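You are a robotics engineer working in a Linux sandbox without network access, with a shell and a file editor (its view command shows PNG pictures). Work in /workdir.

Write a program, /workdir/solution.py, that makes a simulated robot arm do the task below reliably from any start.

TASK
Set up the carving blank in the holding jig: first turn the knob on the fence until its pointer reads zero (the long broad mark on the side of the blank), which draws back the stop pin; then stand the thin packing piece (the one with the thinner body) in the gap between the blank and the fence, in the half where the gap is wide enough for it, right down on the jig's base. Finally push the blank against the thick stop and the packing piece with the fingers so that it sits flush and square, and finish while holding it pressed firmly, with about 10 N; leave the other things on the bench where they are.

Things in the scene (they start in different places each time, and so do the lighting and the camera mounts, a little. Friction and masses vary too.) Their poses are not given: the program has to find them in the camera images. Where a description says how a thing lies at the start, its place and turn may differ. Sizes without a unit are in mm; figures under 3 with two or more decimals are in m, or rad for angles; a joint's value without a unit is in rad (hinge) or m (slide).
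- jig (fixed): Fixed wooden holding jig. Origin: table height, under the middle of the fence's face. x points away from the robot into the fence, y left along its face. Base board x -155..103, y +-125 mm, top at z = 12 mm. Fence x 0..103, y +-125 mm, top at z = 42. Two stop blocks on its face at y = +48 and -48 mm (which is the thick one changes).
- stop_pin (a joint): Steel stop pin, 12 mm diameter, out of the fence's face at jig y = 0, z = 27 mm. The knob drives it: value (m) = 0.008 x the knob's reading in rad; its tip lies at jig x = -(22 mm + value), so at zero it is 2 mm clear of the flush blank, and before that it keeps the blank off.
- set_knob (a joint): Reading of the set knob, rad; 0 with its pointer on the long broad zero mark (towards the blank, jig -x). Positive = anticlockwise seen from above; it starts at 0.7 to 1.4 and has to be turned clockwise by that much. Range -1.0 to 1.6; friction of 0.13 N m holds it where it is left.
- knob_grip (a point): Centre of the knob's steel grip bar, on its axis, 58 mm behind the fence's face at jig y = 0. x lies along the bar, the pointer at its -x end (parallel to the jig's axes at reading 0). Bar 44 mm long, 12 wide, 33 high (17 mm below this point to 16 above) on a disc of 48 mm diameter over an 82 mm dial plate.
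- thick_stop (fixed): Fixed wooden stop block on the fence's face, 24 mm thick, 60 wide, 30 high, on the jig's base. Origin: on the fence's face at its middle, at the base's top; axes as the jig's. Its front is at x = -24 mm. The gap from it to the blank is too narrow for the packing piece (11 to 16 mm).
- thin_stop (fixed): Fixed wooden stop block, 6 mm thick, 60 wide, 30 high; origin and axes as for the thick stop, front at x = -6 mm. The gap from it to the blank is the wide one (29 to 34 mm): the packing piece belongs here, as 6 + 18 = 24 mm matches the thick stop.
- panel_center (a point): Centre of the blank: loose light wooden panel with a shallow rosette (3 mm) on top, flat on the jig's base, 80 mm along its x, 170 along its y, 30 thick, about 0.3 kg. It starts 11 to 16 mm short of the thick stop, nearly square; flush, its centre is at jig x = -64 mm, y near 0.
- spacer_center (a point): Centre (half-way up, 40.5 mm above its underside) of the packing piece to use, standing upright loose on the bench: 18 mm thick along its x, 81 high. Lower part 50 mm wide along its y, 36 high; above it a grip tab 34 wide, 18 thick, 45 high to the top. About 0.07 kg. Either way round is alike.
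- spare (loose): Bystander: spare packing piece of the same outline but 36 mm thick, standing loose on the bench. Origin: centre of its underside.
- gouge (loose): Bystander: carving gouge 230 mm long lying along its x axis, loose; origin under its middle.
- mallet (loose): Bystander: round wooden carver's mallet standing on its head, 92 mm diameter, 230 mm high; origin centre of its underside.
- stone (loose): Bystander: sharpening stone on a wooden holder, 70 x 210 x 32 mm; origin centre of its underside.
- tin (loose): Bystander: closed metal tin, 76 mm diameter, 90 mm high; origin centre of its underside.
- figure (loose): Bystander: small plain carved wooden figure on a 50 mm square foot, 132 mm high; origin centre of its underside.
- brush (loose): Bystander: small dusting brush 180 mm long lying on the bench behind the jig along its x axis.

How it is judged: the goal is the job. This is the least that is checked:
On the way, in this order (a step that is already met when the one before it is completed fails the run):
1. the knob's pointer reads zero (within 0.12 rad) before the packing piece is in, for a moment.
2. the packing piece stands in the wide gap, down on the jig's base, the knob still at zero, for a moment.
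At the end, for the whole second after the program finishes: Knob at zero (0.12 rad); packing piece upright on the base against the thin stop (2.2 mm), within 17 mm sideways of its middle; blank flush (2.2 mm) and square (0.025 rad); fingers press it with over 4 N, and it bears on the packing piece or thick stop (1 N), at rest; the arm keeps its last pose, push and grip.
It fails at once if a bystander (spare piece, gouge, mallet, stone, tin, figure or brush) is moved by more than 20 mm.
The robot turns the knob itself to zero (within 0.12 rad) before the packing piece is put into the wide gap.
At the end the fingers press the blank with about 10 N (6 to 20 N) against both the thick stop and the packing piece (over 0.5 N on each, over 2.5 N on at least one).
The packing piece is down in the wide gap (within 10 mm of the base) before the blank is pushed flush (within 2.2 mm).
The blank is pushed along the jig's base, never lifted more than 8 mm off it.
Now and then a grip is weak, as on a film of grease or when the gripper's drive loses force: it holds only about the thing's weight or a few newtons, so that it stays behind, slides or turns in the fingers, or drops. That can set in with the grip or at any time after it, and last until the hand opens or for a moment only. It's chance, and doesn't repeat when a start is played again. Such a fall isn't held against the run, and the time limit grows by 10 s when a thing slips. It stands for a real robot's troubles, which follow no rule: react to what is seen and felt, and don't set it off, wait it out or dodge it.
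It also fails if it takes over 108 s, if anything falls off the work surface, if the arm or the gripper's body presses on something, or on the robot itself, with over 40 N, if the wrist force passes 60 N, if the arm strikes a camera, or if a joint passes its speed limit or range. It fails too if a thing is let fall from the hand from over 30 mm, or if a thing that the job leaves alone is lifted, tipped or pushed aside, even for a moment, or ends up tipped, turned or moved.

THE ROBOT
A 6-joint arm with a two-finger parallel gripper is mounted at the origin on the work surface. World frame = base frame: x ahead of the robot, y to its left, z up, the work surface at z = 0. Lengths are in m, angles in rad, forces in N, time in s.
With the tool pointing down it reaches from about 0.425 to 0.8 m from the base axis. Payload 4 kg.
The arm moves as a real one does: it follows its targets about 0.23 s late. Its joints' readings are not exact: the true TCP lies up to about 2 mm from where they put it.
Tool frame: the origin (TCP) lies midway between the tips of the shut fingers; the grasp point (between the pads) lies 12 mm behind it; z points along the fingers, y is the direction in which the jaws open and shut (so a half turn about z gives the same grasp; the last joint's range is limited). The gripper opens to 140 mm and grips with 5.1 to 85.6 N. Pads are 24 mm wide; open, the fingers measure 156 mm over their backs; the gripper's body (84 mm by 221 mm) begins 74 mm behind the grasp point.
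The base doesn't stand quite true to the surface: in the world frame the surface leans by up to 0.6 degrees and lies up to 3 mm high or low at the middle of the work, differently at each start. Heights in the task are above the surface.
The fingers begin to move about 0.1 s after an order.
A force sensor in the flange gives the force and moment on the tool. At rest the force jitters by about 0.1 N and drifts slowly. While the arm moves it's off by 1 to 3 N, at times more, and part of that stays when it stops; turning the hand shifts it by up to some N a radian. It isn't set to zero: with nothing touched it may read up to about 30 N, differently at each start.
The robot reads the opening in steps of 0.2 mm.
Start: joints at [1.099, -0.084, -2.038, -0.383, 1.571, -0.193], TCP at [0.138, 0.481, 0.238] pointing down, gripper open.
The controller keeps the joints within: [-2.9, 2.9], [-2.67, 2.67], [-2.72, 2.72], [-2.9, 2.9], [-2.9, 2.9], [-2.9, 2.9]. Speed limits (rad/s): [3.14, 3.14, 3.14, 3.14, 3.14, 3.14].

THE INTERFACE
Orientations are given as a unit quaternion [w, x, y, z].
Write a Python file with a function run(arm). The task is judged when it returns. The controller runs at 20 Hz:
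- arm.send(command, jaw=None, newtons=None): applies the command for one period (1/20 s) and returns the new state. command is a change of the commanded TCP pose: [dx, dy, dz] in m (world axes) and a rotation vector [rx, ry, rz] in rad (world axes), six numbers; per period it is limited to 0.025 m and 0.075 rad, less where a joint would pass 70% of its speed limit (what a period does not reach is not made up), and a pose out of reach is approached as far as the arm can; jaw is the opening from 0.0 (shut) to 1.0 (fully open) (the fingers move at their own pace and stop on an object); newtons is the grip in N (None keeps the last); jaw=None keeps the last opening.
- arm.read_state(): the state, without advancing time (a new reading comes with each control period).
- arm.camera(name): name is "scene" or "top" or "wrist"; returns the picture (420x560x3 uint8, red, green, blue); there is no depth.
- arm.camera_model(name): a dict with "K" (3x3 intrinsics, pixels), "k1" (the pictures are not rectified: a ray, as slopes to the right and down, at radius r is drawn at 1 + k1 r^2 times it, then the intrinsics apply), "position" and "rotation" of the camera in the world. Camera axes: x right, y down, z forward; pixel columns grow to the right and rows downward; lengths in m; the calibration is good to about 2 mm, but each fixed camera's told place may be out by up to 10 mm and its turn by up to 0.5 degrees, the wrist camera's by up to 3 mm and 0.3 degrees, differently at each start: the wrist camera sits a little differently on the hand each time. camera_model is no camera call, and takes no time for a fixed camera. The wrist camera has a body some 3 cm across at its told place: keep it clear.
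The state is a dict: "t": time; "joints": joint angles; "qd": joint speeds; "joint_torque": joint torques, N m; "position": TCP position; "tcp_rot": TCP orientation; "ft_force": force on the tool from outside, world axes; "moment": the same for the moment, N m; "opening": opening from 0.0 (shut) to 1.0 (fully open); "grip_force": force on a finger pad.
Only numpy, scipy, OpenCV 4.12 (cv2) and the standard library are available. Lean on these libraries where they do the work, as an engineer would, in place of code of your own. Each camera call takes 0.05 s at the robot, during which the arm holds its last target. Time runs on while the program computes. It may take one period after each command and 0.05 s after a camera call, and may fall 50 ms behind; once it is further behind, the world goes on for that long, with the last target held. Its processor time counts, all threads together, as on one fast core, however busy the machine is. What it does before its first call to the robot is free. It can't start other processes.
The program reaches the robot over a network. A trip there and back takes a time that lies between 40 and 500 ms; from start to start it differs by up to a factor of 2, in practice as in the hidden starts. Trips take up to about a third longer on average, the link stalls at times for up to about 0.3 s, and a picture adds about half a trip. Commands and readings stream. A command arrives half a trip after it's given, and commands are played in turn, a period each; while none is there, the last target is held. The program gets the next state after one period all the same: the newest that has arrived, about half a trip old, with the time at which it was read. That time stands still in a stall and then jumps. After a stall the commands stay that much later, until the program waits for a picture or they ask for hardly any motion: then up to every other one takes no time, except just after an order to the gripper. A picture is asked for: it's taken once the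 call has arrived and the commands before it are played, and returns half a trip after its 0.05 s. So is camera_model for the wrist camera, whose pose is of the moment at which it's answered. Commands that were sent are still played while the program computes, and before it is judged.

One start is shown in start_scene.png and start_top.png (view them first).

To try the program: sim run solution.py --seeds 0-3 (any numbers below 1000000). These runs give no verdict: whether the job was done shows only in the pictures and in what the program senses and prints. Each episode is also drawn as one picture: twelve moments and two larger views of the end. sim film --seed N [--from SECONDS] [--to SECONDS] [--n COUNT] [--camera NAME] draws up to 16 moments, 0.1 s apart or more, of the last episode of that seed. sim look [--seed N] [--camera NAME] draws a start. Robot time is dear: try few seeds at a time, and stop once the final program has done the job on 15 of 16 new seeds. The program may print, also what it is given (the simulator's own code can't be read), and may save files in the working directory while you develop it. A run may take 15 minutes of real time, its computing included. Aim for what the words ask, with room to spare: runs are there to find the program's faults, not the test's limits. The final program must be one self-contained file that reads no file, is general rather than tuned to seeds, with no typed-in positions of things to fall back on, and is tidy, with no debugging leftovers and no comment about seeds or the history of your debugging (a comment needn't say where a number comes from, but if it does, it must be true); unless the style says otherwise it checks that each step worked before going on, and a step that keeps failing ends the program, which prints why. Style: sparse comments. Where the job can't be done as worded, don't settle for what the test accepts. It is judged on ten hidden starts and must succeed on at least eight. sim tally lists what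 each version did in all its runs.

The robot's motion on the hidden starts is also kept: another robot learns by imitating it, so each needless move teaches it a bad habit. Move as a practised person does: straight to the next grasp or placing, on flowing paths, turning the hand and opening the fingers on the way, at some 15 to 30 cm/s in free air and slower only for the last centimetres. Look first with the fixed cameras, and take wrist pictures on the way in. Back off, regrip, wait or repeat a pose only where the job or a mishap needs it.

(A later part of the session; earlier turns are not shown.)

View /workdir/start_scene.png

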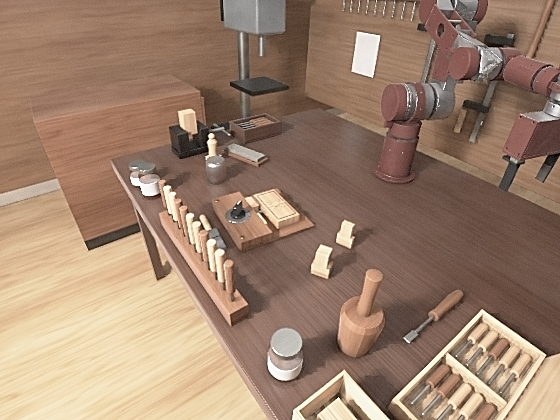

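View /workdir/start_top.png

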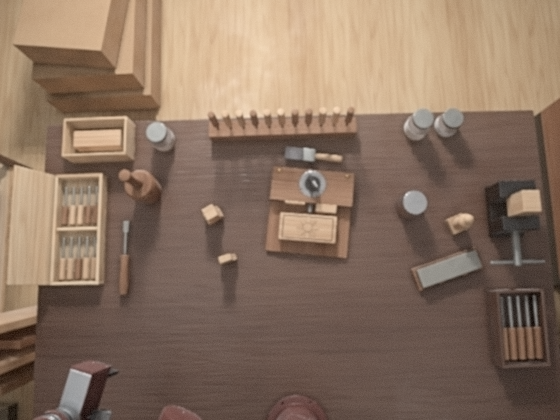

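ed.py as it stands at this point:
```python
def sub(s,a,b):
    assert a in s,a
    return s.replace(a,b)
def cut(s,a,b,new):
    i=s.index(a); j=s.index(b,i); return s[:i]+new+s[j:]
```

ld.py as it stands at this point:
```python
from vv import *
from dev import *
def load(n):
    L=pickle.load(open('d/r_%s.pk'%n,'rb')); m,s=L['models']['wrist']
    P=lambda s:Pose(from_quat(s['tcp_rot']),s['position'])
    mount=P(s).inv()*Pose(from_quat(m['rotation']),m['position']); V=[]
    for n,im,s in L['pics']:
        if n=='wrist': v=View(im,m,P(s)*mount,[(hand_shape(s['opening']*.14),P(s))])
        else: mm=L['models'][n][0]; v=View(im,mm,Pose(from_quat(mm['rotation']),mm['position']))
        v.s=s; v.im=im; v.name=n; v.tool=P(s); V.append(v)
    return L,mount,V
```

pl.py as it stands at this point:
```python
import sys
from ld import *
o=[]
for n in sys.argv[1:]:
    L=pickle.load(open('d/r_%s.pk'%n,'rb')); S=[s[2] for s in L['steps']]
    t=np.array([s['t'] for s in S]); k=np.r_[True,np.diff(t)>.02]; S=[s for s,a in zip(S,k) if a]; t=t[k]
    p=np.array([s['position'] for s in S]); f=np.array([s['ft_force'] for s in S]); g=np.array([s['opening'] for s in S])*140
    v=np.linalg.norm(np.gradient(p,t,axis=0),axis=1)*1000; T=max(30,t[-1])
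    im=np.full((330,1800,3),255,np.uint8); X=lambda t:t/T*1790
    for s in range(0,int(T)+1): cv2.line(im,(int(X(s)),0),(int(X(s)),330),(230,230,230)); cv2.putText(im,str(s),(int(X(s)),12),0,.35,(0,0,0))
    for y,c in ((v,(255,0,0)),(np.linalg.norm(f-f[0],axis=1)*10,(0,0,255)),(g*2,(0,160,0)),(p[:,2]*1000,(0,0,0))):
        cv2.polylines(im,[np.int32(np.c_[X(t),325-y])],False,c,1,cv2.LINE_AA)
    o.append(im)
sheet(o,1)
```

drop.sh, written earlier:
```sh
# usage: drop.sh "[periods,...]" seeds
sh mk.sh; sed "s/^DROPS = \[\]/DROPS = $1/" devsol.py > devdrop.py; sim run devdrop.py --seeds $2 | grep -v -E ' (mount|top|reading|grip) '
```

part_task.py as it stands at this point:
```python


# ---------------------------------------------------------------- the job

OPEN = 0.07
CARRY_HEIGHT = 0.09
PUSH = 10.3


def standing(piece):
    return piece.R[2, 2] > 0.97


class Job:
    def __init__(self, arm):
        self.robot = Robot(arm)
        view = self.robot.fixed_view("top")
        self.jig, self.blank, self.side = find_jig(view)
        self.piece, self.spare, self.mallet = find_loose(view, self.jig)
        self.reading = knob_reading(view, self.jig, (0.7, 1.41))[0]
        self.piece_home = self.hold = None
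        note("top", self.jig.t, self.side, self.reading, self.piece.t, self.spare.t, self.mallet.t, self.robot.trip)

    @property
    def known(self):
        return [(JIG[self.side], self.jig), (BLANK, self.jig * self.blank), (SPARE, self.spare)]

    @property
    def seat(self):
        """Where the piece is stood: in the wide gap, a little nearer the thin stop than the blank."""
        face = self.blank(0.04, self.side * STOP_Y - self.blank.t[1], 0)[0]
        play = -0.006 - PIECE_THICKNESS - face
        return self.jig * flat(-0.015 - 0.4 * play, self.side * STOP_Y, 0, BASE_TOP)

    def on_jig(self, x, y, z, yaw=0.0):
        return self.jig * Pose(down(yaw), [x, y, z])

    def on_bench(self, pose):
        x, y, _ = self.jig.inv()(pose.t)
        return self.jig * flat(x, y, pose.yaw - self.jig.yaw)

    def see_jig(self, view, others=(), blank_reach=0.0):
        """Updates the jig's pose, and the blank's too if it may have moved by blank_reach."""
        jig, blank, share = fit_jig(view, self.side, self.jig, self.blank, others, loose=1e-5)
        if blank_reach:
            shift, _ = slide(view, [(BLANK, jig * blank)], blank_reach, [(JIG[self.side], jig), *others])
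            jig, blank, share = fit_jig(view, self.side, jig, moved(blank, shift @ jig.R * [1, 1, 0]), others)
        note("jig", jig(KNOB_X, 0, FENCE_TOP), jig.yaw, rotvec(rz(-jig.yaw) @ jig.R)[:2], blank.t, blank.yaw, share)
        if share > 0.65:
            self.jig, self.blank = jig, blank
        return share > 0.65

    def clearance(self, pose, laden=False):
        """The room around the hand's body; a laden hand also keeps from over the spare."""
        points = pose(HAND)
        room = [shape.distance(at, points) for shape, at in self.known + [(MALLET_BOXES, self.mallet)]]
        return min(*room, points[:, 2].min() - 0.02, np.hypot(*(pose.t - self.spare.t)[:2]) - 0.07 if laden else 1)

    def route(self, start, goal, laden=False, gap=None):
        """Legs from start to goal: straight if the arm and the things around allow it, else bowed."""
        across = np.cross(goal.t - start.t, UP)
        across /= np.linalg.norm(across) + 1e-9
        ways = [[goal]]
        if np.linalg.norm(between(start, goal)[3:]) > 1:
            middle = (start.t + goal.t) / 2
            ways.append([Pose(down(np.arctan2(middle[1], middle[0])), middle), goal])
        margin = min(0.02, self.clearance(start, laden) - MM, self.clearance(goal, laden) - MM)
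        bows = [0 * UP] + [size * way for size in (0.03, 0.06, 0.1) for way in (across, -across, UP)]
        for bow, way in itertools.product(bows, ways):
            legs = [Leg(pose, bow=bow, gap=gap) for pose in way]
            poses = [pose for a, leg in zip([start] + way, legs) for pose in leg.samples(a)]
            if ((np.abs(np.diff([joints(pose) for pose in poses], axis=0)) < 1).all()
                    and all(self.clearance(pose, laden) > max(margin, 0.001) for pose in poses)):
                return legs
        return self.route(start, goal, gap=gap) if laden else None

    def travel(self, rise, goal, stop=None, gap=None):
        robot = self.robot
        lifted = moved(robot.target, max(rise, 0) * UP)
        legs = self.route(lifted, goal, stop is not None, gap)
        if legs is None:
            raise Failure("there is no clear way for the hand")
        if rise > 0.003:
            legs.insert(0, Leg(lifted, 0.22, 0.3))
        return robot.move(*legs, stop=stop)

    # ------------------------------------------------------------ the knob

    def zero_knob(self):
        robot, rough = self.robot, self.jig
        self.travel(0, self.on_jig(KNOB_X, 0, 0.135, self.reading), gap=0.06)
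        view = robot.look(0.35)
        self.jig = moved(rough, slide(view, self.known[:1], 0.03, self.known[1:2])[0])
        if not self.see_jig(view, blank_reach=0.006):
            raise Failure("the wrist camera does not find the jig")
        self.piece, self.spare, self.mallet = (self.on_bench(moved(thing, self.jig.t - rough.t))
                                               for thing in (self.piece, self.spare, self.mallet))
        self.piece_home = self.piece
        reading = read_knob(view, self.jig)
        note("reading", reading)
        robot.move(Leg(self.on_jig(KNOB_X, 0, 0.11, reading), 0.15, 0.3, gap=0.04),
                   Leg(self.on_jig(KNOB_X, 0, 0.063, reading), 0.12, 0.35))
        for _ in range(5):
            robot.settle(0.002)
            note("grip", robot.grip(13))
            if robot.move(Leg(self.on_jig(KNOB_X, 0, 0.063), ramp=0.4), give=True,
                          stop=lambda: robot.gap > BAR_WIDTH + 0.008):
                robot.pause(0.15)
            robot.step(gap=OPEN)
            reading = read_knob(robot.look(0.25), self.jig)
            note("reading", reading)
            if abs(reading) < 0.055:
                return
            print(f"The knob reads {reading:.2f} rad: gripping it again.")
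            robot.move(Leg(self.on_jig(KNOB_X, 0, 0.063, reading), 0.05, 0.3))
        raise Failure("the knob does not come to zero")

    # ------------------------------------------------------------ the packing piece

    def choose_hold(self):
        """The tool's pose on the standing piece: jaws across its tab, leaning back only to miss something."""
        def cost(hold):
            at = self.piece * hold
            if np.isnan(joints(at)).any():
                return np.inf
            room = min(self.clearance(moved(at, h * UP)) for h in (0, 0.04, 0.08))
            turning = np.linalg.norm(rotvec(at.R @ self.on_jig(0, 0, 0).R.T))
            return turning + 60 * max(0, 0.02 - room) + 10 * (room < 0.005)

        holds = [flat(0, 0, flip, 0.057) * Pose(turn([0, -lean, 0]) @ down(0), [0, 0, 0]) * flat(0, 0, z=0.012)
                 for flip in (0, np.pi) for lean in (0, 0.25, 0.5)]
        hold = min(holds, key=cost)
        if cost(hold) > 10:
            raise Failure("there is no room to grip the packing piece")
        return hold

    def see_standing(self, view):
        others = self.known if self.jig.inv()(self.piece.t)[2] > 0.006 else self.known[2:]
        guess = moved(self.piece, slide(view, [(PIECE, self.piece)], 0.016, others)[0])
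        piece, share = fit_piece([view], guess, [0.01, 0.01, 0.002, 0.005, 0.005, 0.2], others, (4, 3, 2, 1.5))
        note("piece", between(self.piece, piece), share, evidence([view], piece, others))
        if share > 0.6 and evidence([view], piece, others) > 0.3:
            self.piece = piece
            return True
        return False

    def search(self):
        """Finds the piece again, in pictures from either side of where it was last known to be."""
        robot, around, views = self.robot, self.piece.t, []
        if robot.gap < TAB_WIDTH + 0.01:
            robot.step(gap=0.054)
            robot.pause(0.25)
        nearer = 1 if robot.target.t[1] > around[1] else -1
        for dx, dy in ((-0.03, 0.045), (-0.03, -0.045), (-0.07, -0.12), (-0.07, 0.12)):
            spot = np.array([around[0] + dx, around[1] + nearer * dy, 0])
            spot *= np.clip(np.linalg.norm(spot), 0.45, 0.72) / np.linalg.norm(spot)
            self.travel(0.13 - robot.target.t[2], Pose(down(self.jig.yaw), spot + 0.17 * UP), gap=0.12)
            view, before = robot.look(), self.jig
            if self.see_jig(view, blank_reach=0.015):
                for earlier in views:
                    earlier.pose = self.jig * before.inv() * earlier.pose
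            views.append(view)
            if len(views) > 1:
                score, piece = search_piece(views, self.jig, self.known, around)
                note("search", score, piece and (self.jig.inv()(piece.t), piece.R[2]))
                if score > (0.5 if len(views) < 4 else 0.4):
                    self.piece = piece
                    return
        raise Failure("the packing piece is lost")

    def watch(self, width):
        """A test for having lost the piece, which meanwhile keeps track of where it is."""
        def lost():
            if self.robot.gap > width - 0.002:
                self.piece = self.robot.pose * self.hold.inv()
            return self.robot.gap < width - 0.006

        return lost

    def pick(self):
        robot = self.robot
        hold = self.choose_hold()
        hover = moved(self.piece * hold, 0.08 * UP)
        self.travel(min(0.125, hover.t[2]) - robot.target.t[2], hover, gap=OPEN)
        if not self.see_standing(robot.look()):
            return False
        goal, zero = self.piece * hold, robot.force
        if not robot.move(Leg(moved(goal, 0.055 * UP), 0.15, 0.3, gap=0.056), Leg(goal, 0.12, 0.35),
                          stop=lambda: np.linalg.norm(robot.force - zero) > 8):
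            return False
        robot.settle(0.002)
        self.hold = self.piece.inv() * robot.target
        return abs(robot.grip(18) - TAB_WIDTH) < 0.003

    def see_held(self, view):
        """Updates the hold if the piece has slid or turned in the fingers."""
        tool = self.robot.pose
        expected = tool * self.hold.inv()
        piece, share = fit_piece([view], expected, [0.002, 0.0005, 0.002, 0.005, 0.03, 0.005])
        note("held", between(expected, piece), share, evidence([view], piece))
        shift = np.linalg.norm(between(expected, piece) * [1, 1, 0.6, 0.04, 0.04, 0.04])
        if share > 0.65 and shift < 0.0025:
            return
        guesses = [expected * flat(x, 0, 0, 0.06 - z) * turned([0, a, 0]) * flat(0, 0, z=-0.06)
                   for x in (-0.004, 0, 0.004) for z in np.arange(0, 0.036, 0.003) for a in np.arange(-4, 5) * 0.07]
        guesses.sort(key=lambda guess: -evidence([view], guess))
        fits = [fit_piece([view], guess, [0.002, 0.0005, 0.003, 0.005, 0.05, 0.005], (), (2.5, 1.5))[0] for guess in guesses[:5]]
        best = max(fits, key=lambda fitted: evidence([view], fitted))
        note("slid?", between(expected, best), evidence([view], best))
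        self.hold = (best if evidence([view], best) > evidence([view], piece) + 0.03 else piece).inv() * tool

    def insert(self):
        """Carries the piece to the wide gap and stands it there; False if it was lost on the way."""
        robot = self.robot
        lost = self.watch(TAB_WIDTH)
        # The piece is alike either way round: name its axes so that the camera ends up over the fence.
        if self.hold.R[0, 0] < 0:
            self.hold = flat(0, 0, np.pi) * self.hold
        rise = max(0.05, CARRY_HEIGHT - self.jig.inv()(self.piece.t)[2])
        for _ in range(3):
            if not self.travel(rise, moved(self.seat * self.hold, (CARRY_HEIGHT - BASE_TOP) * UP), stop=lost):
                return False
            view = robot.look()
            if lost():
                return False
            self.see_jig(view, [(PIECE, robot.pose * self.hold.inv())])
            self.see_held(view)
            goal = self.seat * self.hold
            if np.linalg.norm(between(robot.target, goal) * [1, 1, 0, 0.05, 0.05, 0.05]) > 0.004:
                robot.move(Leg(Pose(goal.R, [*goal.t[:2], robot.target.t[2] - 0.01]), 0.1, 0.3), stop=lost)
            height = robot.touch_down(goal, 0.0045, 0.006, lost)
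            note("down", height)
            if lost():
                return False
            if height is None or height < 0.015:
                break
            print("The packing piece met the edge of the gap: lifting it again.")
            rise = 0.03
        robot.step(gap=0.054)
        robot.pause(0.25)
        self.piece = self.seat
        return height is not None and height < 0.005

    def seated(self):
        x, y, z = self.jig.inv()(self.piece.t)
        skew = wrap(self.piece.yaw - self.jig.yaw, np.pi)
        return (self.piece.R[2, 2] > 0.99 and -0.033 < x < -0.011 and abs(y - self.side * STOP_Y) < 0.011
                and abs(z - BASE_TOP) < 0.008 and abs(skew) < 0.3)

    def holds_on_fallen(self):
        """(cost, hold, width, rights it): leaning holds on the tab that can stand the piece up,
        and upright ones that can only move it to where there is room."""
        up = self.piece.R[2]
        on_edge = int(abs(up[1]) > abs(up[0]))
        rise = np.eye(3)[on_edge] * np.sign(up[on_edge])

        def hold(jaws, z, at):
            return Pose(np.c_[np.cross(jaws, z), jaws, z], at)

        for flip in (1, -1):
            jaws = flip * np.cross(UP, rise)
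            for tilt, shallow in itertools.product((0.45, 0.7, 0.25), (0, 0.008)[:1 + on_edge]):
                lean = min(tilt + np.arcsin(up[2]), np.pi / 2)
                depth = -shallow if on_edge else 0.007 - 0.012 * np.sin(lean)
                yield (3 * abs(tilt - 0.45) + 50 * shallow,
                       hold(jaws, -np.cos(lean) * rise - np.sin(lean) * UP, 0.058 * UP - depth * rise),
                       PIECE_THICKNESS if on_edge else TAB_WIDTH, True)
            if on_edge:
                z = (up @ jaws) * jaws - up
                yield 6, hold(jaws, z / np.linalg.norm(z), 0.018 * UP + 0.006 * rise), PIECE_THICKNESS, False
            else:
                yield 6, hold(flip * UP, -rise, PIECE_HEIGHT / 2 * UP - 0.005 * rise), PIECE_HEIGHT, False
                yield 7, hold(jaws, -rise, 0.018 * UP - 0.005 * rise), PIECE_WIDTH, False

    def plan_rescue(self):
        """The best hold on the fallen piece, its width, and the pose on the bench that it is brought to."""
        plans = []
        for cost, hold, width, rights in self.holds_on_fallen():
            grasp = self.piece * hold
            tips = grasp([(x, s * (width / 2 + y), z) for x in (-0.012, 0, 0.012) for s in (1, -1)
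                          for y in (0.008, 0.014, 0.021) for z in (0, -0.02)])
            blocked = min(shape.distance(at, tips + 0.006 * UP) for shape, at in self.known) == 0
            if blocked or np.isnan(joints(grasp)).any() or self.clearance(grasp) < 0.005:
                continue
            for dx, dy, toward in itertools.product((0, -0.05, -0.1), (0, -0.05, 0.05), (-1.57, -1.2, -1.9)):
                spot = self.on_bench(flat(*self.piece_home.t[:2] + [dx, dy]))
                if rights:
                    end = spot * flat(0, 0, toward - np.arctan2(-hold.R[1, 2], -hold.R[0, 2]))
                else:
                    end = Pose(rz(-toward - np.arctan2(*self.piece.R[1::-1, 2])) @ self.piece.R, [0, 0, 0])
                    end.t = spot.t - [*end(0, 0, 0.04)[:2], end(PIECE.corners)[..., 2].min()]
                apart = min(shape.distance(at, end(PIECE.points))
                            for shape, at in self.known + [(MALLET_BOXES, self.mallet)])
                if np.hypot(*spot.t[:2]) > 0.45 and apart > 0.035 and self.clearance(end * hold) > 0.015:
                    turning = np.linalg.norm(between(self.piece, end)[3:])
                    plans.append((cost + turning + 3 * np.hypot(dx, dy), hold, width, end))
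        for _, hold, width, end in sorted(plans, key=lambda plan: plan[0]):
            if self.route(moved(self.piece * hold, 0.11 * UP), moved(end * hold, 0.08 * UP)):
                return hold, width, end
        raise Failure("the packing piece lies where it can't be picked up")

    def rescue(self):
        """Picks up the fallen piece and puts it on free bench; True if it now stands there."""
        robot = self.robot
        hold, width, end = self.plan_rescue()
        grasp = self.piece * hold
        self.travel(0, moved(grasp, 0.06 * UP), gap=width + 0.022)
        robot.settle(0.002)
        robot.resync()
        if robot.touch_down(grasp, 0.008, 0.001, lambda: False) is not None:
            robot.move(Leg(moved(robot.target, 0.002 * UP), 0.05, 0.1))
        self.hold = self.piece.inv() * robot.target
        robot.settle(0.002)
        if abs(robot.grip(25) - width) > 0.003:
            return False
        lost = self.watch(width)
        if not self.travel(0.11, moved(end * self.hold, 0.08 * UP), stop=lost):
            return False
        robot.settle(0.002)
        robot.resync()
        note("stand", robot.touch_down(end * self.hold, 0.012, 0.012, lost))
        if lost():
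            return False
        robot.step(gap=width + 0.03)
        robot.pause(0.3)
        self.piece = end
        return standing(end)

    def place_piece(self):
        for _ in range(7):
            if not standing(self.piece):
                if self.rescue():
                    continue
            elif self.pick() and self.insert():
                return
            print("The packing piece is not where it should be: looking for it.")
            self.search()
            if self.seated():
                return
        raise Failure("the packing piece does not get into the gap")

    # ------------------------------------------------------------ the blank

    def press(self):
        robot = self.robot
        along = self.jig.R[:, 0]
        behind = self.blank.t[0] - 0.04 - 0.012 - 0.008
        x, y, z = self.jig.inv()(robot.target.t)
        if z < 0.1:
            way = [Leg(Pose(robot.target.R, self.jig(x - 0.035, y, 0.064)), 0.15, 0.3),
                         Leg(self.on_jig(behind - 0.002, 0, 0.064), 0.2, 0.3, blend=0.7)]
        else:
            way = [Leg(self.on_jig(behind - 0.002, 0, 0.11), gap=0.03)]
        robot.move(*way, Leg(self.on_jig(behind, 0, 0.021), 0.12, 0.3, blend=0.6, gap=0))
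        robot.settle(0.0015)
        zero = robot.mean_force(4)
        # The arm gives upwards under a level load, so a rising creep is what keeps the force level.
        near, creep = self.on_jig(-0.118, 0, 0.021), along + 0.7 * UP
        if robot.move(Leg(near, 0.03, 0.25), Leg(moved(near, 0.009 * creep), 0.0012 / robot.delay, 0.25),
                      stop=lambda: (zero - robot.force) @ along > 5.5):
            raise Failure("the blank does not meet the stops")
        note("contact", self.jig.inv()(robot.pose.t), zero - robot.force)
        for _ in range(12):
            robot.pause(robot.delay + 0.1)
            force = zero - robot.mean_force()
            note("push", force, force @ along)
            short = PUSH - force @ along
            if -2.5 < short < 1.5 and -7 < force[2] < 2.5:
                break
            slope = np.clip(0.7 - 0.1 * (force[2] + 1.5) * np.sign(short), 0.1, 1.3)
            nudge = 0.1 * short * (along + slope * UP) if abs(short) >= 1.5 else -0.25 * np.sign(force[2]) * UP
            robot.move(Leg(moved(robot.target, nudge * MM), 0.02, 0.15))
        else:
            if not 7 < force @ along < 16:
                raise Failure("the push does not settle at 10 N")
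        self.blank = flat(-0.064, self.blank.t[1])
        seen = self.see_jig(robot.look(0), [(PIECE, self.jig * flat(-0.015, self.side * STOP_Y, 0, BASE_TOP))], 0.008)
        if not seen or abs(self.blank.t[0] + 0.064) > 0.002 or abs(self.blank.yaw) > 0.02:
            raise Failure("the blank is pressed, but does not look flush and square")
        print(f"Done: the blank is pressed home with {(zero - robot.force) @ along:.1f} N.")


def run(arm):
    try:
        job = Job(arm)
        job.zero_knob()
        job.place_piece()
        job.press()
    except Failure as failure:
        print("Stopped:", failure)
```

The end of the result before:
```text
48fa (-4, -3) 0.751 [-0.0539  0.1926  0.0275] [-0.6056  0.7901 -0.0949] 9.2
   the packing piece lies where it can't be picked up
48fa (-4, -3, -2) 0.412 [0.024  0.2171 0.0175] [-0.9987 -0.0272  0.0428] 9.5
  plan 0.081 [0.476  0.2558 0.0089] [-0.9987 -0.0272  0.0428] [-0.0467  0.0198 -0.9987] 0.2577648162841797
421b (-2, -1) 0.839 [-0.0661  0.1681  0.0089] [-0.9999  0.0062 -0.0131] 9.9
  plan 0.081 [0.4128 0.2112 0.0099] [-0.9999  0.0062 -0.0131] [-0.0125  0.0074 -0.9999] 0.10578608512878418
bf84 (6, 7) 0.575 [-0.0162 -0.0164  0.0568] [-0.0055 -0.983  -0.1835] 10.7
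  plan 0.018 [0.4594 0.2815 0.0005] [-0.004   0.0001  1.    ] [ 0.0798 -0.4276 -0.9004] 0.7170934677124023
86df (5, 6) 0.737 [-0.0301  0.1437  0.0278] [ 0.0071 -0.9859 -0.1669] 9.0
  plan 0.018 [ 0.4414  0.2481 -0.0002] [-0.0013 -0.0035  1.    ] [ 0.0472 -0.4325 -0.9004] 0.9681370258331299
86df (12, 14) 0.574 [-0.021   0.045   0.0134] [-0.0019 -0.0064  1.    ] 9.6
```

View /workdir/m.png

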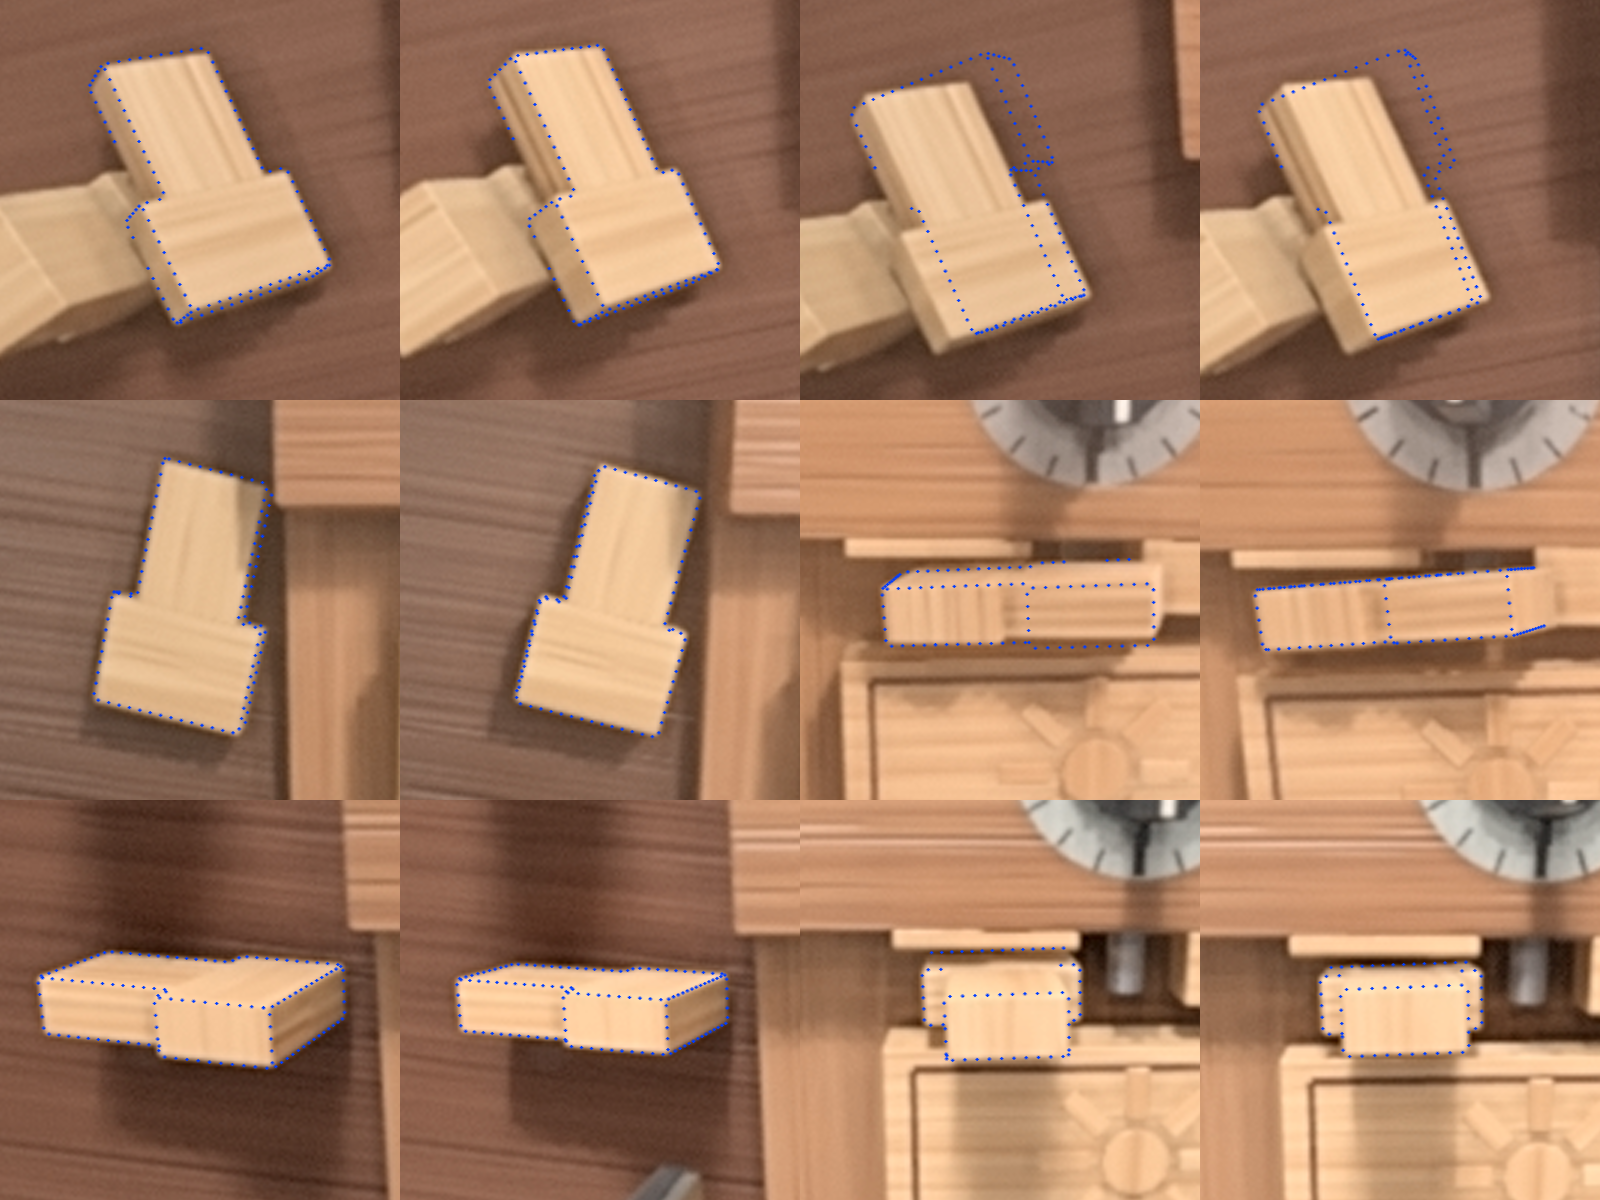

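```bash
cd /workdir; python3 - <<'E'
from ed import *
s=open('part_task.py').read()
s=cut(s,"            if on_edge:\n                z = (up","    def plan_rescue",'''            for cost, across, middle, width in ((6, jaws, 0.018, PIECE_THICKNESS if on_edge else PIECE_WIDTH),
                                                (7, flip * UP, PIECE_HEIGHT / 2, PIECE_HEIGHT)):
                z = (up @ across) * across - up
                z /= np.linalg.norm(z)
                depth = -0.006 if width == PIECE_THICKNESS else 0.005
                yield cost + 5 * abs(up @ across), hold(across, z, middle * UP + depth * z), width, False

''')
s=sub(s,"score > (0.5 if len(views) < 4 else 0.4)","score > 0.48")
open('part_task.py','w').write(s)
E
sh drop.sh "[26]" 14; sh drop.sh "[38]" 18;  sh drop.sh "[18]" 19
```

```text
seed 14: stopped at 64.37 s: the force at the wrist passed 60 N (64.37 s, 4.01 s of it while the program computed)
  peaks (forces smoothed over 0.04 s; joint_speed as a share of its limit): {'wrist_N': 60.78, 'joint_speed': 0.4}
  printed:
    5.34 reading 1.0412
    7.21 grip 0.012
    9.72 reading 0.013
    12.59 piece [-0.      0.0018 -0.0021  0.      0.0021  0.0282] 0.8932 0.6591
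    15.74 INJECTED DROP [0.4436 0.2066 0.1339]
    The packing piece is not where it should be: looking for it.
    22.14 search 0.5111 (array([-0.077 ,  0.0905,  0.0514]), array([-0.1301, -0.9421, -0.3092]))
    35.52 stand 0.0071
    39.93 piece [ 0.0013 -0.0002 -0.0006 -0.001   0.001  -0.0216] 0.5922 0.4351
    The packing piece is not where it should be: looking for it.
    43.80 search 0.5268 (array([-0.1523,  0.5512,  0.0419]), array([-0.5703, -0.8185, -0.0695]))
    The packing piece is not where it should be: looking for it.
    57.69 search 0.6313 (array([-0.0788,  0.7423,  0.0144]), array([-0.8506,  0.5258, -0.0005]))
    log d/r_54d0.pk
seed 14 drawn, picture: /workdir/pics/film_21_14.png
1 run
seed 18: ran (55.26 s, 2.44 s of it while the program computed)
  peaks (forces smoothed over 0.04 s; joint_speed as a share of its limit): {'wrist_N': 18.54, 'joint_speed': 0.41}
  printed:
    4.85 reading 0.6986
    6.44 grip 0.012
    8.41 reading -0.0147
    11.05 piece [-0.0038  0.003  -0.0014  0.0002  0.      0.0461] 0.8545 0.6936
    14.65 INJECTED DROP [0.5722 0.0601 0.1392]
    The packing piece is not where it should be: looking for it.
    20.65 search 0.7423 (array([-0.0121, -0.155 ,  0.0303]), array([-0.0197, -0.9855, -0.1687]))
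    35.94 stand 0.0018
    41.05 piece [ 0.0022 -0.0009  0.      0.0001  0.0008 -0.0125] 0.9429 0.6946
    45.51 held [-0.0006 -0.0001 -0.0024 -0.0021 -0.011  -0.0004] 0.72 0.7327
    48.06 down 0.0008
    52.88 contact [-0.1156 -0.0003  0.023 ] [ 6.7819 -0.2538 -0.2898]
    53.47 push [10.5307 -0.8418 -2.3788] 10.5275
    Done: the blank is pressed home with 10.7 N.
    log d/r_b662.pk
seed 18 drawn, picture: /workdir/pics/film_22_18.png
1 run
seed 19: ran (35.91 s, 2.75 s of it while the program computed)
  peaks (forces smoothed over 0.04 s; joint_speed as a share of its limit): {'wrist_N': 19.21, 'joint_speed': 0.28}
  printed:
    4.64 reading 1.1181
    6.38 grip 0.012
    8.82 reading -0.0077
    11.26 piece [-0.0018  0.0017  0.0003  0.0003 -0.0008  0.0932] 0.8585 0.658
    13.81 INJECTED DROP [0.4828 0.2677 0.1052]
    The packing piece is not where it should be: looking for it.
    20.26 search 0.6833 (array([-0.0951,  0.1861,  0.0002]), array([0.0098, 0.0035, 0.9999]))
    21.75 piece [-0.0003 -0.0003 -0.0002 -0.0007  0.0006  0.0053] 0.8846 0.6847
    25.51 held [-0.0001  0.0001  0.0001 -0.0014 -0.009  -0.0003] 0.92 0.6634
    28.11 down -0.0002
    32.77 contact [-0.117  -0.0004  0.022 ] [ 5.6655 -0.5533  1.5582]
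    33.34 push [ 8.5273 -0.858   1.7987] 8.5539
    34.09 push [ 9.1691 -1.0487  1.4743] 9.218
    Done: the blank is pressed home with 9.0 N.
    log d/r_d54f.pk
seed 19 drawn, picture: /workdir/pics/film_23_19.png
1 run
```

```bash
cd /workdir; python3 -c "
from ld import *
L,m,V=load('54d0'); sheet([cv2.putText(v.im[...,::-1].copy(),'%d %.1f'%(i+5,v.s['t']),(5,20),0,.6,(0,255,0),2) for i,v in enumerate(V[5:])],3)"; python3 pl.py 54d0 >/dev/null; python3 -c "
from ld import *
L,m,V=load('54d0'); sheet([cv2.putText(v.im[...,::-1].copy(),'%d %.1f'%(i+5,v.s['t']),(5,20),0,.6,(0,255,0),2) for i,v in enumerate(V[5:])],3,'m2.png')"
```

View /workdir/m2.png

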